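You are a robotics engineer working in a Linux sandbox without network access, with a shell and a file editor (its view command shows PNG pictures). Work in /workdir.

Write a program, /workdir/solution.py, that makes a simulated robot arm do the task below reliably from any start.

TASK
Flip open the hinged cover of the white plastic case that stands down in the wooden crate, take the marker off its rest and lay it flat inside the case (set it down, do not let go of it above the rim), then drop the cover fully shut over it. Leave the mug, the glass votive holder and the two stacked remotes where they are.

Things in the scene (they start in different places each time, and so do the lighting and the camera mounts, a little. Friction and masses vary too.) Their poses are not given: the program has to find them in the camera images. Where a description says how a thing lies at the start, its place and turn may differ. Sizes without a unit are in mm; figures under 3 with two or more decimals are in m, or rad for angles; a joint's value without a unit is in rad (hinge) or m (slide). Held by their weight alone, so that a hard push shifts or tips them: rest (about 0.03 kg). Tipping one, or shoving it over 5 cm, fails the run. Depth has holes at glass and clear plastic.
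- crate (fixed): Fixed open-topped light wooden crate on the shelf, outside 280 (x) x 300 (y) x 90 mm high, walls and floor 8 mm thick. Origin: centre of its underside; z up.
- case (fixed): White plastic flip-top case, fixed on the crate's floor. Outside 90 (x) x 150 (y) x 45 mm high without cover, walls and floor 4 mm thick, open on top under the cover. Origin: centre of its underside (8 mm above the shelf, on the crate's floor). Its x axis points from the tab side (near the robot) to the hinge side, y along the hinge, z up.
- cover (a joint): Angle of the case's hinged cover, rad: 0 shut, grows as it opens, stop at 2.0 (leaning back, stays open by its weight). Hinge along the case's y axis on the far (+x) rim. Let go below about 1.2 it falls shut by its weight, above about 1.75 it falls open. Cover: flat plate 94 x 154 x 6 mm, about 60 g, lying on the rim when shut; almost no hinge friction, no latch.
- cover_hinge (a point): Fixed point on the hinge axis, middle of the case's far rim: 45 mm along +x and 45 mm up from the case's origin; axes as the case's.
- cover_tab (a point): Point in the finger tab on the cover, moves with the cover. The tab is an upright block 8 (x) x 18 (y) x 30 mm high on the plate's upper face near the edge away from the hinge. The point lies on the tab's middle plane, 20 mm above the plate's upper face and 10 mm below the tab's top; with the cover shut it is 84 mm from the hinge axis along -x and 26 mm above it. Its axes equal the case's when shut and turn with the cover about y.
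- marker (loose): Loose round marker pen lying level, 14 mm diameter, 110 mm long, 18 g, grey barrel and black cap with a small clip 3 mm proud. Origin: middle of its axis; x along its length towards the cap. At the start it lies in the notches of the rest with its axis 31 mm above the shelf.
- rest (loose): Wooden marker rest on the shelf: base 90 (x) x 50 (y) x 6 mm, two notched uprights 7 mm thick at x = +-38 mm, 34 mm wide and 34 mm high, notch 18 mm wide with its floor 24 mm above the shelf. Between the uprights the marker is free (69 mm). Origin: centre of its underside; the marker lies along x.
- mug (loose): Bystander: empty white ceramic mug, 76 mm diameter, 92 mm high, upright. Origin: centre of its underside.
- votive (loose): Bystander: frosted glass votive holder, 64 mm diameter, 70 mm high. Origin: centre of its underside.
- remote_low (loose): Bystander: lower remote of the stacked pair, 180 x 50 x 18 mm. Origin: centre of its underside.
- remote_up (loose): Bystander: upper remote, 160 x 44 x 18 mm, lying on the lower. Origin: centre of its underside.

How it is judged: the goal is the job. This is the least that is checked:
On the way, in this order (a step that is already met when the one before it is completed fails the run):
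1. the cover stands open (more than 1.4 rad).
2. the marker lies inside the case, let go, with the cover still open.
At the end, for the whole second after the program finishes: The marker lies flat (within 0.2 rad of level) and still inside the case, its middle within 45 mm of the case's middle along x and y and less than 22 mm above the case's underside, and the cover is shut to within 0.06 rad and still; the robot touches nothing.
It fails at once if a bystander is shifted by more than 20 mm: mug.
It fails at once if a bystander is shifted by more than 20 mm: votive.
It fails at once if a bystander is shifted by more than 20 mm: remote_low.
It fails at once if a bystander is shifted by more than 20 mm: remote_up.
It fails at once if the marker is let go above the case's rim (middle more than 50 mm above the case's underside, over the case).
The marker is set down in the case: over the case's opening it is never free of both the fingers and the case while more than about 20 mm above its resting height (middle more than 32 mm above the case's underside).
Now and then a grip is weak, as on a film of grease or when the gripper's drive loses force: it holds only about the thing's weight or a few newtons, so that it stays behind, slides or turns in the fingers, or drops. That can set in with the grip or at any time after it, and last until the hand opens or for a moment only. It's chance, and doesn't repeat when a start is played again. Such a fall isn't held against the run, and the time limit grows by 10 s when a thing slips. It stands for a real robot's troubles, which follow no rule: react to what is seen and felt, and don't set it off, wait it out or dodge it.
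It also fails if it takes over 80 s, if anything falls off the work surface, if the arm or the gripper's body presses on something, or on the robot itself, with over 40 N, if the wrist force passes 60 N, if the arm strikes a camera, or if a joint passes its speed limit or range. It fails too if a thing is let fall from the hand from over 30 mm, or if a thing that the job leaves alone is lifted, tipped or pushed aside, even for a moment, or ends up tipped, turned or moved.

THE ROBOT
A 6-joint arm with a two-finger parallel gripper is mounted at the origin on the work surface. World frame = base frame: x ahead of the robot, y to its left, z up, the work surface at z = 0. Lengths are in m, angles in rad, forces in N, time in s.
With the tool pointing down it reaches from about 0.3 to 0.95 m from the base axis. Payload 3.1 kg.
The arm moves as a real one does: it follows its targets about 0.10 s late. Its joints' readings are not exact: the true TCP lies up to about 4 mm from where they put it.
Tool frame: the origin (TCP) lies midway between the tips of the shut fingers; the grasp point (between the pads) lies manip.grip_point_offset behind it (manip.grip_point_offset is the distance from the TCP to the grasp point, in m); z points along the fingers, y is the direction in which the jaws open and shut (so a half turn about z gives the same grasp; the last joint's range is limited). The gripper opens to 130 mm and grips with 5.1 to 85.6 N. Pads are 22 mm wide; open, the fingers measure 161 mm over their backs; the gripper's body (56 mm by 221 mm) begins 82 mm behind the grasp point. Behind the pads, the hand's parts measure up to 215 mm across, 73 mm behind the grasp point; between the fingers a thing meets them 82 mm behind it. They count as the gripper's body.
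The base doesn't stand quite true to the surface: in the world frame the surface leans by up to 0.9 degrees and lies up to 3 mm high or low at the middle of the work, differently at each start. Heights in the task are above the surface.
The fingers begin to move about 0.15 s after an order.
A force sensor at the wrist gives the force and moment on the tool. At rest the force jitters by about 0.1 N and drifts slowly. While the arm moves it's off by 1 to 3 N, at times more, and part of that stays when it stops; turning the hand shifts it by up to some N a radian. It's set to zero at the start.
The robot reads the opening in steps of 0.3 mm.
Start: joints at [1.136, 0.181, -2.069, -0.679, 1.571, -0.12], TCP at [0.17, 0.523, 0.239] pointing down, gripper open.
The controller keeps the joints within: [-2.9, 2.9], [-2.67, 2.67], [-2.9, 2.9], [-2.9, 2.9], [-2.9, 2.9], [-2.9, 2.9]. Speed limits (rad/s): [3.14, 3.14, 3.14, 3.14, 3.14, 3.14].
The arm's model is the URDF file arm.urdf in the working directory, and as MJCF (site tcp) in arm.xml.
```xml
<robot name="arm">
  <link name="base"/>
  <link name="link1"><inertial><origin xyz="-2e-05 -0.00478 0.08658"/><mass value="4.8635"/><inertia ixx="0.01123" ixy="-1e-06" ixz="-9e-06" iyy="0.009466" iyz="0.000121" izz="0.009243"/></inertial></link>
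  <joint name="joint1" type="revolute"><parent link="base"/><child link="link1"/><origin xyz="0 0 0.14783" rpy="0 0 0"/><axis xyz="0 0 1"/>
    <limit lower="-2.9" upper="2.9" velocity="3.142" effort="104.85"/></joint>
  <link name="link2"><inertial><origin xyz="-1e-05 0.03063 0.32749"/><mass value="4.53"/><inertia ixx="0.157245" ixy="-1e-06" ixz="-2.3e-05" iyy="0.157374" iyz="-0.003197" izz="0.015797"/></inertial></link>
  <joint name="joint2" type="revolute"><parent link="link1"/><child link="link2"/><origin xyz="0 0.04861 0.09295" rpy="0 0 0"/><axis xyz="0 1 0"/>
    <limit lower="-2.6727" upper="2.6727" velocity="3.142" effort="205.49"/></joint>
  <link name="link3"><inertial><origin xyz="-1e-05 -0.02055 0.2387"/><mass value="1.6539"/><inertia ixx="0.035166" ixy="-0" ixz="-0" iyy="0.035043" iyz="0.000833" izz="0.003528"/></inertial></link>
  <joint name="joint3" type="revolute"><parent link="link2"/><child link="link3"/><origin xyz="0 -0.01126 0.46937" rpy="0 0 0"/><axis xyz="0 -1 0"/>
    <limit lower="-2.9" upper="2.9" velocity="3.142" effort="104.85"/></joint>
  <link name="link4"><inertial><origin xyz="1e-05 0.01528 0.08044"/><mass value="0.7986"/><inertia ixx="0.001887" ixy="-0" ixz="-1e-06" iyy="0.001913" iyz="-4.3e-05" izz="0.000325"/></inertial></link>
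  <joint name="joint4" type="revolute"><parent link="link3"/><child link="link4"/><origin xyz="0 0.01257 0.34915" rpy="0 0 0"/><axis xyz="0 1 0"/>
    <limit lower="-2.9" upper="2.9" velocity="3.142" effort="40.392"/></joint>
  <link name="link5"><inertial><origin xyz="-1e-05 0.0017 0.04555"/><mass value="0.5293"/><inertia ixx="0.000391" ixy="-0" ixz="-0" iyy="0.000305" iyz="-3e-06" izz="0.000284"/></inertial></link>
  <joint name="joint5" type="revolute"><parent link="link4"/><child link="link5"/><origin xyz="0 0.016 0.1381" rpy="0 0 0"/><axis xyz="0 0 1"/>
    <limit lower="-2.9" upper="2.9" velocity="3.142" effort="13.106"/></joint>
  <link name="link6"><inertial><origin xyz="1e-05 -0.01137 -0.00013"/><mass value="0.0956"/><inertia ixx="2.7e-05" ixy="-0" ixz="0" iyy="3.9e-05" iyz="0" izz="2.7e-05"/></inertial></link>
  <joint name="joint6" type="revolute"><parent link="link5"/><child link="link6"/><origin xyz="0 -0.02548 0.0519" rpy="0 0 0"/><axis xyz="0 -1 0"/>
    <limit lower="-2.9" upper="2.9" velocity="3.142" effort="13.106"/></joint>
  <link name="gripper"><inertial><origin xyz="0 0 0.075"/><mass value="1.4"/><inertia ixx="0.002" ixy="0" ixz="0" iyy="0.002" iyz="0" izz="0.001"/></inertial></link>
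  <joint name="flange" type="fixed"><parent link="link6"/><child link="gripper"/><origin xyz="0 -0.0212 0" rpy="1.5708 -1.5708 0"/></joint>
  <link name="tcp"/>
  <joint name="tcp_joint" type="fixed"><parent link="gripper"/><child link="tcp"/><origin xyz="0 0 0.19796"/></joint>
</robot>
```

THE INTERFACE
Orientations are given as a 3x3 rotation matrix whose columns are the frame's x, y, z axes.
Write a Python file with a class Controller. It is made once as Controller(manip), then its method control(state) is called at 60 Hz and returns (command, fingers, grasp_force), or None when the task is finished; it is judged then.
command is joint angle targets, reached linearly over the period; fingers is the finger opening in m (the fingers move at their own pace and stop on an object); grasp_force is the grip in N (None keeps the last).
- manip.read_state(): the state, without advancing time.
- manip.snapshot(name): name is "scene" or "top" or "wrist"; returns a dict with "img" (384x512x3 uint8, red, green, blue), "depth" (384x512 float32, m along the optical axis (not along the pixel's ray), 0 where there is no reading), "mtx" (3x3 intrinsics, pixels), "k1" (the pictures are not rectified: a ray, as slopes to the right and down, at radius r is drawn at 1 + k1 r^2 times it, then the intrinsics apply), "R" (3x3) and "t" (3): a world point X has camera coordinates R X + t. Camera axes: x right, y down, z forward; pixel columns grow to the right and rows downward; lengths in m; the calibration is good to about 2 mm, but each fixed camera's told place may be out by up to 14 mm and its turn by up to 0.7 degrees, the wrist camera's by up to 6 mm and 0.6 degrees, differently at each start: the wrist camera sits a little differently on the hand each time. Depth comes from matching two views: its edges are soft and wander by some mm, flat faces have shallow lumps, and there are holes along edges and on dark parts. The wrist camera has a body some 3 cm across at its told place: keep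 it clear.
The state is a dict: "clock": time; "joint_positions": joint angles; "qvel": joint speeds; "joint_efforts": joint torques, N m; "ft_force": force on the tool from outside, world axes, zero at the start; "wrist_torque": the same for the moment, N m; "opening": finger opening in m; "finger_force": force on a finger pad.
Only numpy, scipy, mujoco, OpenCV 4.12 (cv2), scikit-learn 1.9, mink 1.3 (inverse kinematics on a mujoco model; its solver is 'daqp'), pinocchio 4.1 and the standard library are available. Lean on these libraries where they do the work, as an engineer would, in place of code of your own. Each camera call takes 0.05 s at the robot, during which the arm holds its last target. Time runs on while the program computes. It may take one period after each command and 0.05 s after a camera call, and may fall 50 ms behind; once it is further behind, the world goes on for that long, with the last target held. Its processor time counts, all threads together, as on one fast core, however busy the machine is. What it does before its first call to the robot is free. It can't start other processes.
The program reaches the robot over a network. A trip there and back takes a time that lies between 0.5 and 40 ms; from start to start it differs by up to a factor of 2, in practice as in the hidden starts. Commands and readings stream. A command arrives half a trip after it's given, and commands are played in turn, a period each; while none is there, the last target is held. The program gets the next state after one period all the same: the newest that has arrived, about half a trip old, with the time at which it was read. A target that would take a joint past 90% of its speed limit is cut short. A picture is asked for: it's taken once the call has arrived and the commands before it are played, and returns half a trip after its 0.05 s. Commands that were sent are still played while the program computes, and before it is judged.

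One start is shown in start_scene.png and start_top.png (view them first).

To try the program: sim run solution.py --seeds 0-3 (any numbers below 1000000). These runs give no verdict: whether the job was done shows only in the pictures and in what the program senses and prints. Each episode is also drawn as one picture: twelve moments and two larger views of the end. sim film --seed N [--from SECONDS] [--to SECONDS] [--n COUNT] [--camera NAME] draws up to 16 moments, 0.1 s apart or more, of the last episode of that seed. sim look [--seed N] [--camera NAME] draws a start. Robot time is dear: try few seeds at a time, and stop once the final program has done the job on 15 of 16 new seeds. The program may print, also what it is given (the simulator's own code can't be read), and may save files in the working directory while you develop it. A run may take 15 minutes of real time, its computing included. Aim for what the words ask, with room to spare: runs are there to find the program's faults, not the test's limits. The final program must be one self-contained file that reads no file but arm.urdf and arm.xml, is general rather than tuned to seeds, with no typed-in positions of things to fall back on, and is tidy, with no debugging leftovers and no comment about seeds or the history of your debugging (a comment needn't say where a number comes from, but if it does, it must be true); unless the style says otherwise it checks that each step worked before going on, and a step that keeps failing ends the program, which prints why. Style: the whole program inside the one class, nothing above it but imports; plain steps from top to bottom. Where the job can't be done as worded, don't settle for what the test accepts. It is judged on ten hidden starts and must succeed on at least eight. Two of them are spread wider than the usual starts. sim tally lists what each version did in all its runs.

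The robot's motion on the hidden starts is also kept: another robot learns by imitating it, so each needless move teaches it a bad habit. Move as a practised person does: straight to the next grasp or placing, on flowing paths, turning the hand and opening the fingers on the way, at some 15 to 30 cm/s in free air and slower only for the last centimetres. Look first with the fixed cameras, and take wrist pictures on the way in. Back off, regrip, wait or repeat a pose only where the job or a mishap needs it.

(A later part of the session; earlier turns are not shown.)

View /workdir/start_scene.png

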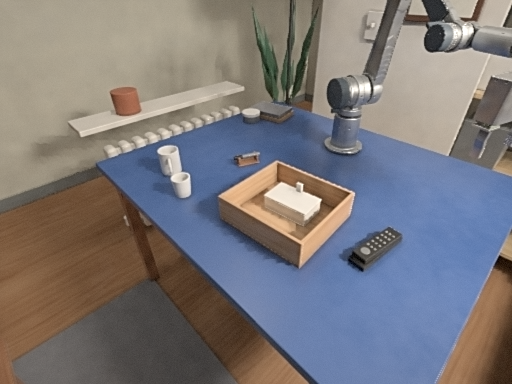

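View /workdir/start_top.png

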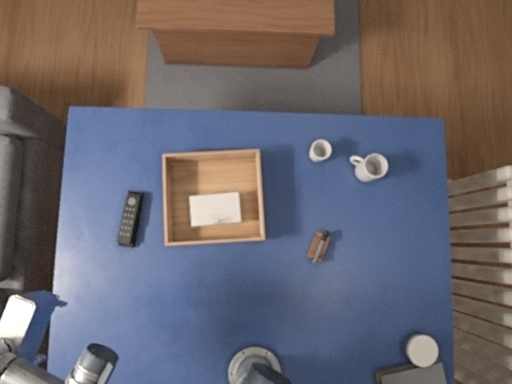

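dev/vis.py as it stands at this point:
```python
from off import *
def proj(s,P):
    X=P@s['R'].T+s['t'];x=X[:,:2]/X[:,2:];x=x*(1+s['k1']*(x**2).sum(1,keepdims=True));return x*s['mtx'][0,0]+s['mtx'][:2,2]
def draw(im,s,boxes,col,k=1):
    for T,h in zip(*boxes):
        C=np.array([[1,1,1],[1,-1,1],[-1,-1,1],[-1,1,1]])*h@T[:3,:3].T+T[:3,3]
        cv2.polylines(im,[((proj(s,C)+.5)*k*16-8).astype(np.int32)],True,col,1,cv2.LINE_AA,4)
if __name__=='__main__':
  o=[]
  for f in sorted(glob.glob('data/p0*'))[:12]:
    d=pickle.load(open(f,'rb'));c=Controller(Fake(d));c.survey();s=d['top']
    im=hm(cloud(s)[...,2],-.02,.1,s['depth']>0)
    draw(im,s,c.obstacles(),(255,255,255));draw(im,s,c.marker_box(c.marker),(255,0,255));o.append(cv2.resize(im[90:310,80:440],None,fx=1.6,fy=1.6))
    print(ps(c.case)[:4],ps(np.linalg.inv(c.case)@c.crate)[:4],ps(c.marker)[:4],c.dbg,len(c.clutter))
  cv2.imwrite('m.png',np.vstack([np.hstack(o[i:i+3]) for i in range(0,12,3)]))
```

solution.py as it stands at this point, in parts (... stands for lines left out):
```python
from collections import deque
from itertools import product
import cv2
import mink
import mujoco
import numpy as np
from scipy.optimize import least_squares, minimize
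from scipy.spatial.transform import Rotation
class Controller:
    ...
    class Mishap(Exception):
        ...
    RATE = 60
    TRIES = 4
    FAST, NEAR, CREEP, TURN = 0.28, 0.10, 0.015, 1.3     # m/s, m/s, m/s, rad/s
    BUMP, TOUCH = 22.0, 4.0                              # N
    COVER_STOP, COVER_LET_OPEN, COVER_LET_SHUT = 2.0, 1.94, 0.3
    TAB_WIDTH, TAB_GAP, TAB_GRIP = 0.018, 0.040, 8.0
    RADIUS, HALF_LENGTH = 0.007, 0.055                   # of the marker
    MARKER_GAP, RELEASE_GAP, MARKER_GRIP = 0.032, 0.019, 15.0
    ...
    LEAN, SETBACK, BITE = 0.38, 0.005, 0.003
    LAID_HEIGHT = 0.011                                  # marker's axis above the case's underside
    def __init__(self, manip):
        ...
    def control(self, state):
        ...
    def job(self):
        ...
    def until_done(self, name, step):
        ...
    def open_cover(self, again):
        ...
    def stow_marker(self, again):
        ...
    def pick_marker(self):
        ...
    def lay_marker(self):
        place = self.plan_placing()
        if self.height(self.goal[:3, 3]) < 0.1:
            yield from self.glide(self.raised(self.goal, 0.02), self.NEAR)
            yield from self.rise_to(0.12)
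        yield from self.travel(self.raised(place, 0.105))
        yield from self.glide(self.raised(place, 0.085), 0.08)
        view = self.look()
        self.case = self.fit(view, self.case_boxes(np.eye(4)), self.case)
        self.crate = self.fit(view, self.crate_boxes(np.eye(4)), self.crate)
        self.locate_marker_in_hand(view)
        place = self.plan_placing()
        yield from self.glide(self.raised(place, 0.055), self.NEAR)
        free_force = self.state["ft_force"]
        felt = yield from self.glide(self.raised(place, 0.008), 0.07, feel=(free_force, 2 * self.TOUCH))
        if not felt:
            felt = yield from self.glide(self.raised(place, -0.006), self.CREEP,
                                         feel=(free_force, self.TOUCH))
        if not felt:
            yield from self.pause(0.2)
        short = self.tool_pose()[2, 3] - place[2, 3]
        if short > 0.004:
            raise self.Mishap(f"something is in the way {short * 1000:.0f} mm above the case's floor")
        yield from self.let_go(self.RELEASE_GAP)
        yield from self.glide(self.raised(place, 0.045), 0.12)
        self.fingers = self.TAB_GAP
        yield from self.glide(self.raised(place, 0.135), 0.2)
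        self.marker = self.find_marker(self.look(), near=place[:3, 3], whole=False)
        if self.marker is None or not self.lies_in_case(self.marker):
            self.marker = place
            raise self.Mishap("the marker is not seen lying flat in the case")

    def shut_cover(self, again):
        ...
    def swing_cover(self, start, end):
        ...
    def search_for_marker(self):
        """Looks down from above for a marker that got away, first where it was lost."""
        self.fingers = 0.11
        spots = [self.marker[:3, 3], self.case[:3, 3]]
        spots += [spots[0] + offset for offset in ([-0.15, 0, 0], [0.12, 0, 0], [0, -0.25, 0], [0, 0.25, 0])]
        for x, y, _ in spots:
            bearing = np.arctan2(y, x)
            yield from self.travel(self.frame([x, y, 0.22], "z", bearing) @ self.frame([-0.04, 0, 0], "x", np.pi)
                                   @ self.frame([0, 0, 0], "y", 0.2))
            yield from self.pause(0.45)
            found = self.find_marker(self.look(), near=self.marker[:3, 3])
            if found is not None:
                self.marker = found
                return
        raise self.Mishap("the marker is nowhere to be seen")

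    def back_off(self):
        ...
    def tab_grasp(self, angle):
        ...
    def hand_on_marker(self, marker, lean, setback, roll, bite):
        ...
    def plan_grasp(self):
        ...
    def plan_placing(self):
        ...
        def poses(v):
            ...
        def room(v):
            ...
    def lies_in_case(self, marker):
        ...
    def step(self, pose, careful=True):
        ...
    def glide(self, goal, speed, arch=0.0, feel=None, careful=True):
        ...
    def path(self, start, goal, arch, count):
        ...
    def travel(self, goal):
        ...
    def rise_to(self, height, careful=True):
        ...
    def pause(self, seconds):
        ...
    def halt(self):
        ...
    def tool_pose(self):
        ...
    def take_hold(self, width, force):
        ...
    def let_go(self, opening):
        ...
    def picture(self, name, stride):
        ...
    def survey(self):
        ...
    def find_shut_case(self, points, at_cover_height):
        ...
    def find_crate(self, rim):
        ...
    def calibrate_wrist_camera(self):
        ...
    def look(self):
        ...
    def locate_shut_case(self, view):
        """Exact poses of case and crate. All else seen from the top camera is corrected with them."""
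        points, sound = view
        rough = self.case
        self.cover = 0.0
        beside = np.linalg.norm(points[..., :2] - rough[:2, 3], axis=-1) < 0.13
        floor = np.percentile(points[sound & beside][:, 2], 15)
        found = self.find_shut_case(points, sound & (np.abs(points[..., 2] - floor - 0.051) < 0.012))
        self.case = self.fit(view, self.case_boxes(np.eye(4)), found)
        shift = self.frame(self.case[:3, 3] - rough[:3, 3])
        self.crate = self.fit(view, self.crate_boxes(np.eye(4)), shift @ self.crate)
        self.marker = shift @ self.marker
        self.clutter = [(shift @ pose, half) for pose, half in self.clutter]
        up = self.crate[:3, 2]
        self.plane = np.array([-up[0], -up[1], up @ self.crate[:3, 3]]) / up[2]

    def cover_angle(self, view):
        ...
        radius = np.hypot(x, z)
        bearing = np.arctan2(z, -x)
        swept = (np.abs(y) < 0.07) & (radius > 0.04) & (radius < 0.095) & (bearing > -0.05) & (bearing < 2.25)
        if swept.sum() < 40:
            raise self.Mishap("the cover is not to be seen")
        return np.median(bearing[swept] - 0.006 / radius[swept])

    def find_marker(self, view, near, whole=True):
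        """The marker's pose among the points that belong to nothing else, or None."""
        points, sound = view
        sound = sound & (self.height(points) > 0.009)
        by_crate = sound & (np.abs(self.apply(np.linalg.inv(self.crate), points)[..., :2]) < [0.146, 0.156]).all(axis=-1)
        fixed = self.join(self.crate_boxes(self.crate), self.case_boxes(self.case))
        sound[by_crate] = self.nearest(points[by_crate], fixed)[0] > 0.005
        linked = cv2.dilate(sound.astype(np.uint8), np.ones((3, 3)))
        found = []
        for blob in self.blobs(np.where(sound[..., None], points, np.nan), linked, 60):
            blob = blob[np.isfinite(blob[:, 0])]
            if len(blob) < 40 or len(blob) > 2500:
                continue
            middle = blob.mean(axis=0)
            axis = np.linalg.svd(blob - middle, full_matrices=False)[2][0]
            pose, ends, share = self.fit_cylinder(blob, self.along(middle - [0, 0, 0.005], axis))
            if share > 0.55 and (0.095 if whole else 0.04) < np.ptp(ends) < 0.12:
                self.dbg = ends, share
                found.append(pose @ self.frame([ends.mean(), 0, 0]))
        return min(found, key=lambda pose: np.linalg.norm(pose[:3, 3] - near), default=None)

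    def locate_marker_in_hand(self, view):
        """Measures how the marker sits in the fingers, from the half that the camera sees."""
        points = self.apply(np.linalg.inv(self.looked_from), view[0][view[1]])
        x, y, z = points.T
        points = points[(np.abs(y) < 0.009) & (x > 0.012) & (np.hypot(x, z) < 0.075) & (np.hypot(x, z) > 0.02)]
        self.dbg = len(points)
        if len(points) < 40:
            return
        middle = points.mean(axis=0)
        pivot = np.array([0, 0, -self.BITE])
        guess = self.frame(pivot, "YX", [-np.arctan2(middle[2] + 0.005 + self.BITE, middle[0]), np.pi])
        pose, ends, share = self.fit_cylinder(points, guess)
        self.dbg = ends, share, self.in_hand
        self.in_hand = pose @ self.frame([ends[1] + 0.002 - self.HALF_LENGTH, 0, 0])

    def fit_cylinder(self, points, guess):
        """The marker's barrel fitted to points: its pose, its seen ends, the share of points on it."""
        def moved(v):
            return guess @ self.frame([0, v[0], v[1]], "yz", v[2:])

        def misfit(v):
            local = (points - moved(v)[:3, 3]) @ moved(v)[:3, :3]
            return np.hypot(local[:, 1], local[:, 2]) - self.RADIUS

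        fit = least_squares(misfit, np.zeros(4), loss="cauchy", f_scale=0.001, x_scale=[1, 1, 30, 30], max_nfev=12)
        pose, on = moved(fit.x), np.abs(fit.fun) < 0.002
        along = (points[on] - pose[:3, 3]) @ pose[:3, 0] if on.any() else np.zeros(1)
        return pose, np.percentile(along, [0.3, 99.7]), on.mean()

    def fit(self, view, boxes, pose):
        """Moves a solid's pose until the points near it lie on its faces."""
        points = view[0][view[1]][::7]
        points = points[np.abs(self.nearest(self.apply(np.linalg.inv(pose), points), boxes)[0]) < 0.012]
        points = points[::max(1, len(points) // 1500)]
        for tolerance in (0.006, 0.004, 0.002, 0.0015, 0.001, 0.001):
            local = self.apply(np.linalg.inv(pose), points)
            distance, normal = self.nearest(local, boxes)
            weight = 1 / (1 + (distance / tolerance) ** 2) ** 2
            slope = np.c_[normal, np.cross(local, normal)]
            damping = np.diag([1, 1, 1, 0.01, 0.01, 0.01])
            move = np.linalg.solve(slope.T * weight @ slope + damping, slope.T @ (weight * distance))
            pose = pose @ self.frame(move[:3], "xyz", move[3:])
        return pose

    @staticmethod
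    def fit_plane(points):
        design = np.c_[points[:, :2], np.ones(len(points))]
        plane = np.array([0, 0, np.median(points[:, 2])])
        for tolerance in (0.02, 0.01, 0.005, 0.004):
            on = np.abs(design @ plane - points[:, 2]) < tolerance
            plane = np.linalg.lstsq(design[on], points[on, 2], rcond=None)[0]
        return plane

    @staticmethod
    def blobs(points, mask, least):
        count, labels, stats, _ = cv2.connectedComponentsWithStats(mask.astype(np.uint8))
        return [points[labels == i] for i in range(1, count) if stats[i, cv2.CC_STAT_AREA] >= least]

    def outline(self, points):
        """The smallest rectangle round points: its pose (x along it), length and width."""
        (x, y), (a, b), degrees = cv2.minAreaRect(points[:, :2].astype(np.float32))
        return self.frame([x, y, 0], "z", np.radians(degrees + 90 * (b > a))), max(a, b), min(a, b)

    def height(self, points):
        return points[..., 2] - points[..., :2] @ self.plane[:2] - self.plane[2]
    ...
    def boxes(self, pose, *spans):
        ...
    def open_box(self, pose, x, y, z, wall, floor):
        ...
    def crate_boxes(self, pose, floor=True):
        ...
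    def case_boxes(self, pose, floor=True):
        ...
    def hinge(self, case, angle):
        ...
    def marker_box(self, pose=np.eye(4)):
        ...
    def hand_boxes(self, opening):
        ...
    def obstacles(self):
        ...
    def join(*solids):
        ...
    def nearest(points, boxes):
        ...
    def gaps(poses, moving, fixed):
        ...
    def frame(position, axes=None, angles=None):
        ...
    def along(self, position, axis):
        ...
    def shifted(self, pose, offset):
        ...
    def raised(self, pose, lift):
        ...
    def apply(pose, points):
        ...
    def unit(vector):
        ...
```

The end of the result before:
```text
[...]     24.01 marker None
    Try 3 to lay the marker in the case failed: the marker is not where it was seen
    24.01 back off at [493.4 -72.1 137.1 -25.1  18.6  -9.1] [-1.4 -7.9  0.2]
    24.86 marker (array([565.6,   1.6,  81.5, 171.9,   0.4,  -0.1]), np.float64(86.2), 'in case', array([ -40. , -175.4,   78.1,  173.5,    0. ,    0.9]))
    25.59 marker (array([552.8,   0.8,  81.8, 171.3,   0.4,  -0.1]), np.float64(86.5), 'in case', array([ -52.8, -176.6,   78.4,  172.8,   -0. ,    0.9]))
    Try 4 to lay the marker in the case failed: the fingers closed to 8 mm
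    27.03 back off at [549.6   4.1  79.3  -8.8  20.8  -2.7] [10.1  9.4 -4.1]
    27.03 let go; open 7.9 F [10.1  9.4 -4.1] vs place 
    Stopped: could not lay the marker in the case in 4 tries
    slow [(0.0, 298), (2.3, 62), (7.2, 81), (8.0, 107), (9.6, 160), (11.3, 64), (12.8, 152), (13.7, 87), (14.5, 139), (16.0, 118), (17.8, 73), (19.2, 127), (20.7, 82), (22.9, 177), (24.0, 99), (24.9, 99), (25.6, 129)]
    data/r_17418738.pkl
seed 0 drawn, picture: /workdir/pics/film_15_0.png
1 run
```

```bash
cd /workdir; cat > dev/shots.py <<'E'
from vis import *
d=pickle.load(open(sys.argv[1],'rb'));S=d['shots']
def ctl(d,i):
    S=d['shots'];F=Fake({'st':d['st'],'top':S[0][2],'wrist':S[1][2]});c=Controller(F);c.survey();c.calibrate_wrist_camera()
    n,st,s,a=S[i];F.d[n]=s;c.state=st
    for k,v in a.items():
        if k not in('mount',):setattr(c,k,v)
    return c
if __name__=='__main__':
  o=[]
  for i in map(int,sys.argv[2:]):
    c=ctl(d,i);s=dict(S[i][2]);P,ok=c.look();T=np.linalg.inv(c.looked_from@c.mount);s['R'],s['t']=T[:3,:3],T[:3,3]
    a=S[i+1][3]
    if a: c.case,c.crate=a['case'],a['crate']
    im=s['img'][...,::-1].copy();draw(im,s,c.obstacles(),(0,255,0))
    o.append(np.hstack([im,cv2.resize(hm(c.height(P),-.01,.1,ok),(512,384),interpolation=0)]))
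  if len(o)%2:o.append(0*o[0])
  cv2.imwrite('m.png',np.vstack([np.hstack(o[i:i+2]) for i in range(0,len(o),2)]))
E
python dev/shots.py data/r_17418738.pkl 2 3 4 5 6 8 14 17
```

View /workdir/m.png

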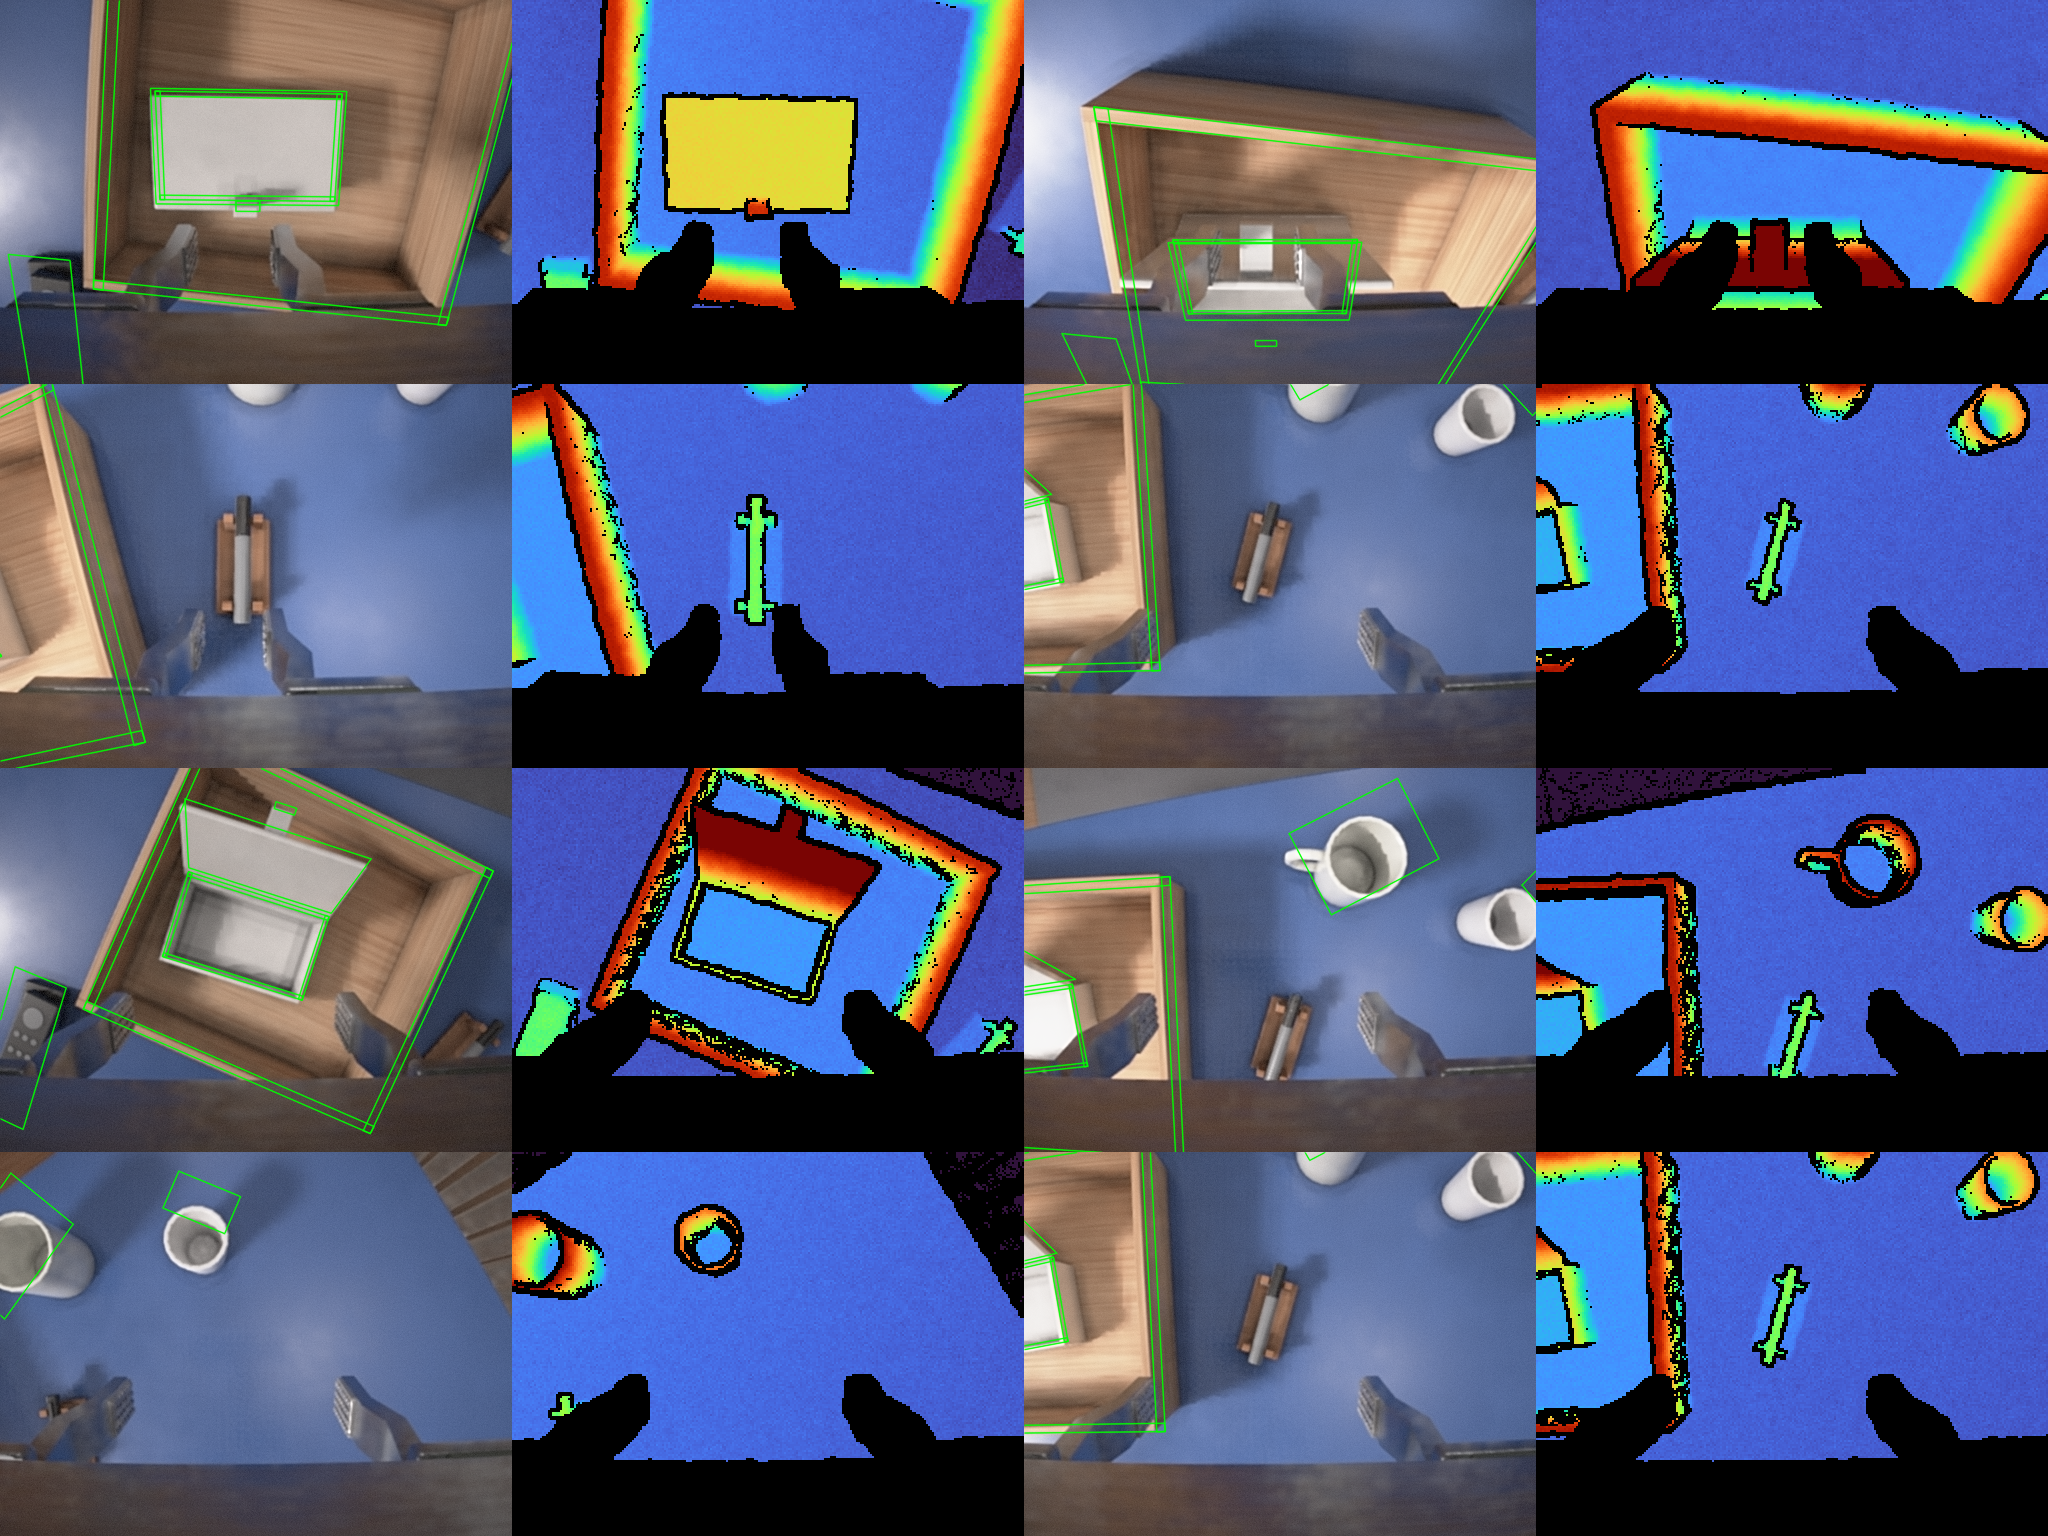

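```bash
cd /workdir; python - <<'E'
s=open('solution.py').read()
a=s.index("    def fit(self, view, boxes, pose):");b=s.index("    @staticmethod\n    def fit_plane")
s=s[:a]+'''    def fit(self, view, boxes, pose):
        """Moves a solid's pose until the points near it lie on the faces turned to the camera."""
        eye = (self.looked_from @ self.mount)[:3, 3]
        faces = self.facing(boxes, self.apply(np.linalg.inv(pose), eye))
        points = view[0][view[1]]
        local = self.apply(np.linalg.inv(pose), points)
        extent = np.abs(boxes[0][:, :3, 3]) + np.einsum("nij,nj->ni", np.abs(boxes[0][:, :3, :3]), boxes[1])
        within = (np.abs(local) < extent.max(axis=0) + 0.008).all(axis=1)
        low = local[:, 2] < 0.012
        points = np.vstack([part[::len(part) // most + 1]
                            for part, most in ((points[within & low], 250), (points[within & ~low], 1000))])
        for tolerance in (0.008, 0.005, 0.003, 0.002, 0.0015, 0.001, 0.001):
            local = self.apply(np.linalg.inv(pose), points)
            distance, normal = self.nearest(local, faces)
            weight = 1 / (1 + (distance / tolerance) ** 2) ** 2
            slope = np.c_[normal, np.cross(local, normal)]
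            damping = np.diag([1, 1, 1, 0.01, 0.01, 0.01])
            move = np.linalg.solve(slope.T * weight @ slope + damping, slope.T @ (weight * distance))
            pose = pose @ self.frame(move[:3], "xyz", move[3:])
        return pose

    def facing(self, boxes, eye):
        """The faces of boxes that are turned to eye, as boxes of no thickness."""
        faces = []
        for pose, half in zip(*boxes):
            seen_from = (eye - pose[:3, 3]) @ pose[:3, :3]
            for axis in np.eye(3)[np.abs(seen_from) > half]:
                faces.append(([pose @ self.frame(axis * half * np.sign(seen_from))], [half * (1 - axis)]))
        return self.join(*faces)

'''+s[b:]
s=s.replace("self.fit(view, self.case_boxes(np.eye(4)), self.case)","self.fit_case(view, self.case)").replace("self.fit(view, self.case_boxes(np.eye(4)), found)","self.fit_case(view, found)")
s=s.replace("    def fit(self, view,",'''    def fit_case(self, view, pose):
        ground = self.boxes(np.eye(4), (-60, 100, -90, 90, 0, 0))
        return self.fit(view, self.join(self.case_boxes(np.eye(4)), ground), pose)

    def fit(self, view,''')
s=s.replace("            if share > 0.55 and","            print('   blob',len(blob),round(share,2),ends*1e3,round(self.height(pose[:3,3])*1e3,1))\n            if share > 0.55 and")
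open('solution.py','w').write(s)
E
cat > dev/t1.py <<'E'
from shots import *
c=ctl(d,2);c.cover=0;v=c.look();c.survey();tm(c.locate_shut_case,v);print(ps(c.case),ps(c.crate));case,crate,pl=c.case,c.crate,c.plane
for i in(3,6,10):
  c=ctl(d,i);c.cover=2.;v=c.look();print(ps(tm(c.fit_case,v,case)),ps(c.fit(v,c.crate_boxes(np.eye(4)),crate)))
for i in(4,5,9,10,17):
  c=ctl(d,i);c.case,c.crate,c.plane,c.cover=case,crate,pl,2.;v=tm(c.look);m=tm(c.find_marker,v,case[:3,3]);print(None if m is None else ps(m))
L=np.array(d['log'])
for t in (3.5,4.95,8.0,9.5):
  l=L[np.searchsorted(L[:,0],t)];print(t,l[1:7]-l[7:13],(fk(l[1:7])[0]-fk(l[7:13])[0])*1e3)
print(L[(L[:,0]>3)&(L[:,0]<5.2)][::4][:,[0,13,14,15,16,17,18]])
E
OMP_NUM_THREADS=1 OPENBLAS_NUM_THREADS=1 python dev/t1.py data/r_17418738.pkl
```

```text
  locate_shut_case 34ms[606.5 175.8   5.9  -2.5   0.2  -1. ] [620.7 143.2  -2.7  -8.5   0.3  -1. ]
  fit_case 13ms[605.  177.9   6.2  -2.    0.1  -0.9] [619.9 143.7  -2.1  -8.6   0.3  -0.9]
  fit_case 13ms[605.1 178.1   5.8  -1.3   0.4  -0.8] [620.9 144.   -2.6  -8.4   0.4  -1.1]
  fit_case 14ms[606.5 179.9   9.8  -1.7   0.1  -1.8] [622.7 144.6   1.7  -8.5   0.1  -1.6]
  look 9ms   blob 215 0.43 [-26.509   28.1567] 21.0
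   blob 152 0.52 [-17.143   24.6494] 21.7
   blob 570 0.38 [-51.8905  52.2066] 37.8
  find_marker 54msNone
  look 9ms   blob 342 0.37 [-42.8715  42.4202] 52.1
   blob 705 0.09 [-39.9196  24.0975] 52.6
   blob 46 0.43 [-45.7508  37.9999] 7.3
   blob 353 0.5 [-53.6864  50.2931] 32.8
  find_marker 61msNone
  look 9ms   blob 312 0.31 [-25.8239  30.316 ] 27.2
   blob 187 0.43 [-24.8038  27.2706] 23.4
   blob 553 0.52 [-52.3844  52.8934] 45.6
  find_marker 51msNone
  look 8ms   blob 329 0.39 [-46.4862  38.8012] 56.1
   blob 726 0.07 [-37.9132  22.7892] 51.5
   blob 342 0.48 [-50.9551  52.0585] 45.8
  find_marker 51msNone
  look 9ms   blob 270 0.39 [-38.973   38.3344] 44.9
   blob 738 0.08 [-23.3797  32.8303] 50.9
   blob 338 0.4 [-49.3574  46.2295] 31.9
  find_marker 52msNone
3.5 [ 0.0003 -0.0003  0.0005  0.0002 -0.0002  0.0004] [0.2014 0.199  0.2728]
4.95 [ 0.003  -0.0332 -0.0568 -0.0432  0.002   0.0046] [-11.2897   1.1452   5.8725]
8.0 [-0.0017 -0.0006 -0.0014 -0.0067 -0.0018 -0.0018] [ 0.3256 -1.5206  1.275 ]
9.5 [-0.     -0.0015 -0.0011 -0.0004  0.003   0.0012] [-0.522   0.632   0.4648]
[[ 3.0167  0.329  -1.8244  0.328   0.0399  0.      0.04  ]
 [ 3.0833  1.0063 -0.0595  0.2496  0.0399  0.      0.04  ]
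 [ 3.15    0.822  -0.7017 -0.4063  0.0399  0.      0.04  ]
 [ 3.2167  0.5427 -1.1089 -0.056   0.0399  0.      0.04  ]
 [ 3.2833  0.7669 -0.8122 -0.4283  0.0399  0.      0.    ]
 [ 3.35    0.5527 -1.0292 -0.3343  0.0399  0.      0.    ]
 [ 3.4167  0.4647 -0.756  -0.2225  0.0399  0.      0.    ]
 [ 3.4833  0.5306 -0.624  -0.0124  0.0366  0.      0.    ]
 [ 3.55    0.5937 -0.7116  0.0701  0.0215  0.      0.    ]
 [ 3.6167  1.432  -0.1552 -0.8878  0.0179  7.9937  0.    ]
 [ 3.6833  1.3243 -0.074  -0.5765  0.0179  7.9931  0.    ]
 [ 3.75    2.4278  0.2407 -0.3141  0.0179  7.9945  0.    ]
 [ 3.8167  6.6705  1.0624 -3.344   0.0179  8.0003  0.    ]
 [ 3.8833  3.4306  1.0807 -3.9674  0.0179  7.9987  0.    ]
 [ 3.95   -2.7367  0.8766 -1.442   0.0179  8.0034  0.    ]
 [ 4.0167 -7.9366  0.2358  2.7059  0.0179  8.0025  0.    ]
 [ 4.0833 -9.6052 -1.6194  5.3796  0.0179  8.0028  0.    ]
 [ 4.15   -9.2241 -1.8276  6.6657  0.0179  8.0035  0.    ]
 [ 4.2167 -7.7419 -1.9736  7.9515  0.0179  8.0035  0.    ]
 [ 4.2833 -0.1454  0.0007 -1.0564  0.0179  8.0031  0.    ]
 [ 4.35   -0.2616 -0.3237 -1.0397  0.0179  7.9955  0.    ]
 [ 4.4167 -1.3375  0.2715  0.4136  0.0179  7.9969  0.    ]
 [ 4.4833 -0.7653  0.3259  0.3329  0.0179  7.9987  0.    ]
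 [ 4.55   -0.0511  0.5367  0.4182  0.0179  8.      0.    ]
 [ 4.6167 -0.3662 -0.303   0.9586  0.0179  8.0001  0.    ]
 [ 4.6833 -0.4827 -1.06    1.3776  0.0179  8.0001  0.    ]
 [ 4.75   -0.2986 -0.7283  1.4328  0.0179  8.0002  0.    ]
 [ 4.8167  0.2101 -0.3367  0.7876  0.0179  8.0005  0.    ]
 [ 4.8833  0.6531 -0.6311  1.3604  0.0179  8.0011  0.    ]
 [ 4.95    1.3157  0.0503  0.8799  0.0179  8.002   0.    ]
 [ 5.0167  2.0851  0.0048  0.5511  0.0179  8.0033  0.04  ]
 [ 5.0833  1.7535  0.7986  0.1215  0.0179  8.0046  0.04  ]
 [ 5.15    0.2219  0.3681 -0.2693  0.0179  8.0048  0.04  ]]
```

```bash
cd /workdir; cat > dev/t2.py <<'E'
from shots import *
c=ctl(d,2);c.cover=0;v=c.look();c.survey();c.locate_shut_case(v);case,crate,pl=c.case,c.crate,c.plane
o=[]
for i in(4,5,9):
  c=ctl(d,i);c.plane=pl;P,ok=c.look();Q=P[ok&(np.linalg.norm(P[...,:2]-[.551,-.11],axis=-1)<.07)&(P[...,2]<.04)].copy();Q[:,2]=c.height(Q)
  H=Q[Q[:,2]>.02];m=H.mean(0);a=np.linalg.svd(H-m)[2][0];m[2]=0;a[2]=0;L=c.apply(np.linalg.inv(c.along(m,a/np.linalg.norm(a))),Q)*1e3
  im=np.full((420,1700,3),255,np.uint8)
  for g in range(0,50,10):cv2.line(im,(0,400-8*g),(1700,400-8*g),(255,200,200))
  cv2.circle(im,(250,400-8*31),56,(0,0,255))
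  for p in L:
    if abs(p[0])<28:cv2.circle(im,(int(250+8*p[1]),int(400-8*p[2])),2,(0,0,0),-1)
    if abs(p[1])<4:cv2.circle(im,(int(1100+8*p[0]),int(400-8*p[2])),2,(0,0,0),-1)
  o.append(im)
cv2.imwrite('m.png',np.vstack(o))
E
python dev/t2.py data/r_17418738.pkl
```

View /workdir/m.png

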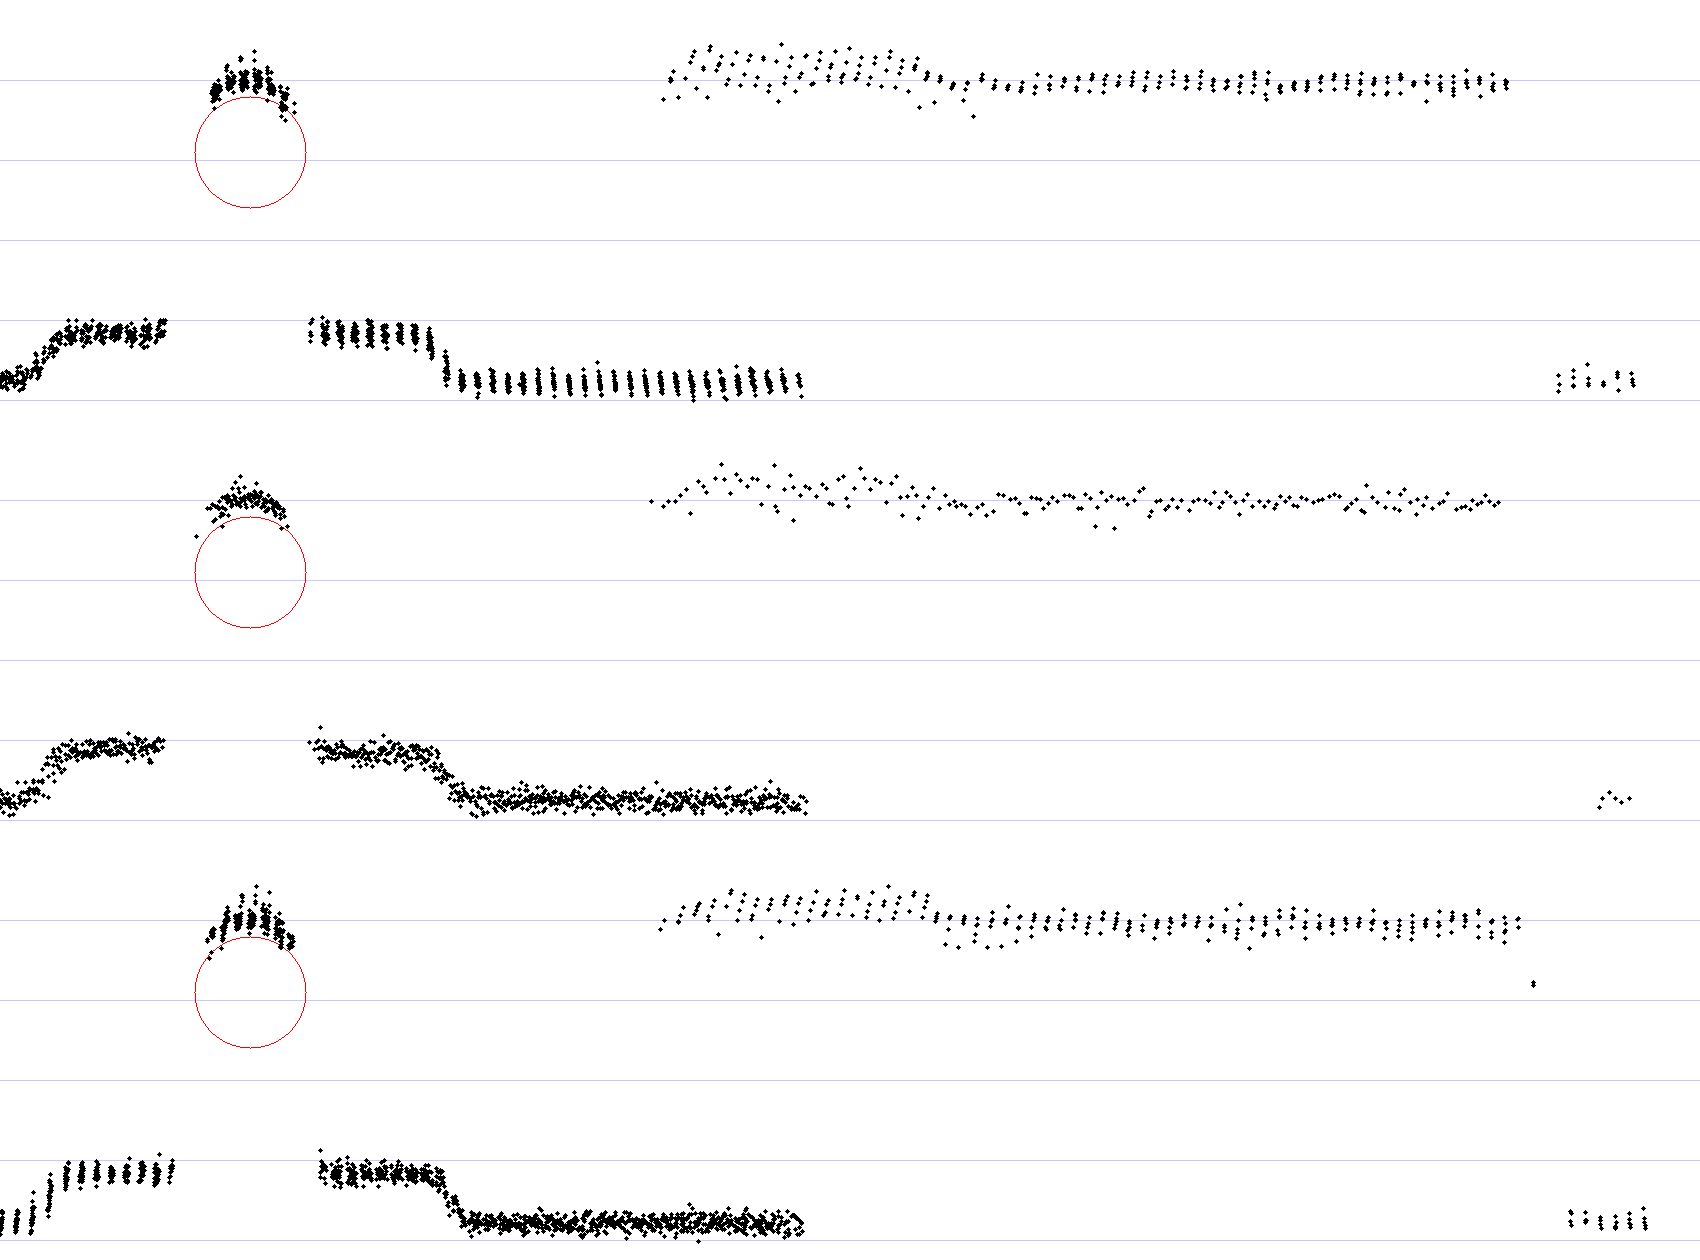

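```bash
cd /workdir; python - <<'E'
s=open('solution.py').read()
a=s.index("    def find_marker(self");b=s.index("    def locate_marker_in_hand")
s=s[:a]+'''    def find_marker(self, view, near, shortest=0.095):
        """The marker's pose among the points that belong to nothing fixed, or None."""
        points, sound = view
        x, y, z = np.moveaxis(self.apply(np.linalg.inv(self.crate), points), -1, 0)
        past_wall = np.maximum(np.abs(x) - 0.136, np.abs(y) - 0.146)
        bare = sound & (past_wall > 0.01) & (np.abs(z) < 0.008)
        ground = np.where(past_wall < 0, 0.008, self.fit_plane(np.c_[x[bare], y[bare], z[bare]][::20]) @
                          np.stack([x, y, np.ones_like(x)], axis=1) if bare.sum() > 2000 else 0.0)
        sound = sound & (np.abs(past_wall) > 0.009) & (z > ground + 0.009) & (z < 0.08)
        inside = sound & (past_wall < 0)
        sound[inside] = self.nearest(points[inside], self.case_boxes(self.case))[0] > 0.004
        linked = cv2.dilate(sound.astype(np.uint8), np.ones((3, 3)))
        found = []
        for blob in self.blobs(np.where(sound[..., None], points, np.nan), linked, 100):
            blob = blob[np.isfinite(blob[:, 0])]
            middle = blob.mean(axis=0)
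            variances, axes = np.linalg.eigh(np.cov(blob.T))
            if len(blob) < 60 or variances[1] > 0.012 ** 2 or not 0.2 * shortest < np.sqrt(variances[2]) < 0.045:
                continue
            pose, ends, share = self.fit_cylinder(blob, self.along(middle - [0, 0, 0.005], axes[:, 2]))
            if share > 0.45 and shortest < np.ptp(ends) < 0.12:
                axis, up = pose[:3, 0], self.crate[:3, 2]
                if abs(axis @ up) < 0.05:
                    axis = axis - (axis @ up) * up
                found.append(self.along(self.apply(pose, np.array([ends.mean(), 0, 0])), axis))
            print('   blob',len(blob),round(share,2),ends*1e3)
        return min(found, key=lambda pose: np.linalg.norm(pose[:3, 3] - near), default=None)

'''+s[b:]
s=s.replace("x_scale=[1, 1, 30, 30], max_nfev=12","x_scale=[0.001, 0.001, 0.03, 0.03],\n                            max_nfev=10")
s=s.replace("""            local = (points - moved(v)[:3, 3]) @ moved(v)[:3, :3]
""","""            local = self.apply(np.linalg.inv(moved(v)), points)
""").replace("whole=False","shortest=0.05")
s=s.replace("""            found = self.find_marker(self.look(), near=self.marker[:3, 3])
""","""            found = self.find_marker(self.look(), near=self.marker[:3, 3])
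""")
s=s.replace("        self.dbg = ends, share, self.in_hand","        print('   inhand',len(points),ends,share)")
open('solution.py','w').write(s)
E
OMP_NUM_THREADS=1 OPENBLAS_NUM_THREADS=1 python dev/t1.py data/r_17418738.pkl | head -22
```

```text
  locate_shut_case 39ms[606.5 175.8   5.9  -2.5   0.2  -1. ] [620.7 143.2  -2.7  -8.5   0.3  -1. ]
  fit_case 16ms[605.  177.9   6.2  -2.    0.1  -0.9] [619.9 143.7  -2.1  -8.6   0.3  -0.9]
  fit_case 16ms[605.1 178.1   5.8  -1.3   0.4  -0.8] [620.9 144.   -2.6  -8.4   0.4  -1.1]
  fit_case 17ms[606.5 179.9   9.8  -1.7   0.1  -1.8] [622.7 144.6   1.7  -8.5   0.1  -1.6]
  look 9ms   blob 450 0.79 [-53.4019  51.1023]
  find_marker 21ms[ 549.6 -109.7   26.6  152.8    0.6   -0.3]
  look 9ms   blob 237 0.87 [-55.164   49.4989]
  find_marker 22ms[ 550.7 -109.2   26.8  153.     0.6   -0.3]
  look 9ms   blob 447 0.83 [-53.7743  52.8825]
  find_marker 21ms[ 550.7 -109.8   26.7  153.8    0.6   -0.3]
  look 10ms   blob 247 0.83 [-50.4088  51.8405]
  find_marker 25ms[ 549.7 -108.9   26.8  153.     0.6   -0.3]
  look 12ms   blob 233 0.88 [-49.539  51.043]
  find_marker 24ms[ 548.6 -108.1   26.9  153.3    0.6   -0.3]
3.5 [ 0.0003 -0.0003  0.0005  0.0002 -0.0002  0.0004] [0.2014 0.199  0.2728]
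4.95 [ 0.003  -0.0332 -0.0568 -0.0432  0.002   0.0046] [-11.2897   1.1452   5.8725]
8.0 [-0.0017 -0.0006 -0.0014 -0.0067 -0.0018 -0.0018] [ 0.3256 -1.5206  1.275 ]
9.5 [-0.     -0.0015 -0.0011 -0.0004  0.003   0.0012] [-0.522   0.632   0.4648]
[[ 3.0167  0.329  -1.8244  0.328   0.0399  0.      0.04  ]
 [ 3.0833  1.0063 -0.0595  0.2496  0.0399  0.      0.04  ]
 [ 3.15    0.822  -0.7017 -0.4063  0.0399  0.      0.04  ]
 [ 3.2167  0.5427 -1.1089 -0.056   0.0399  0.      0.04  ]
```

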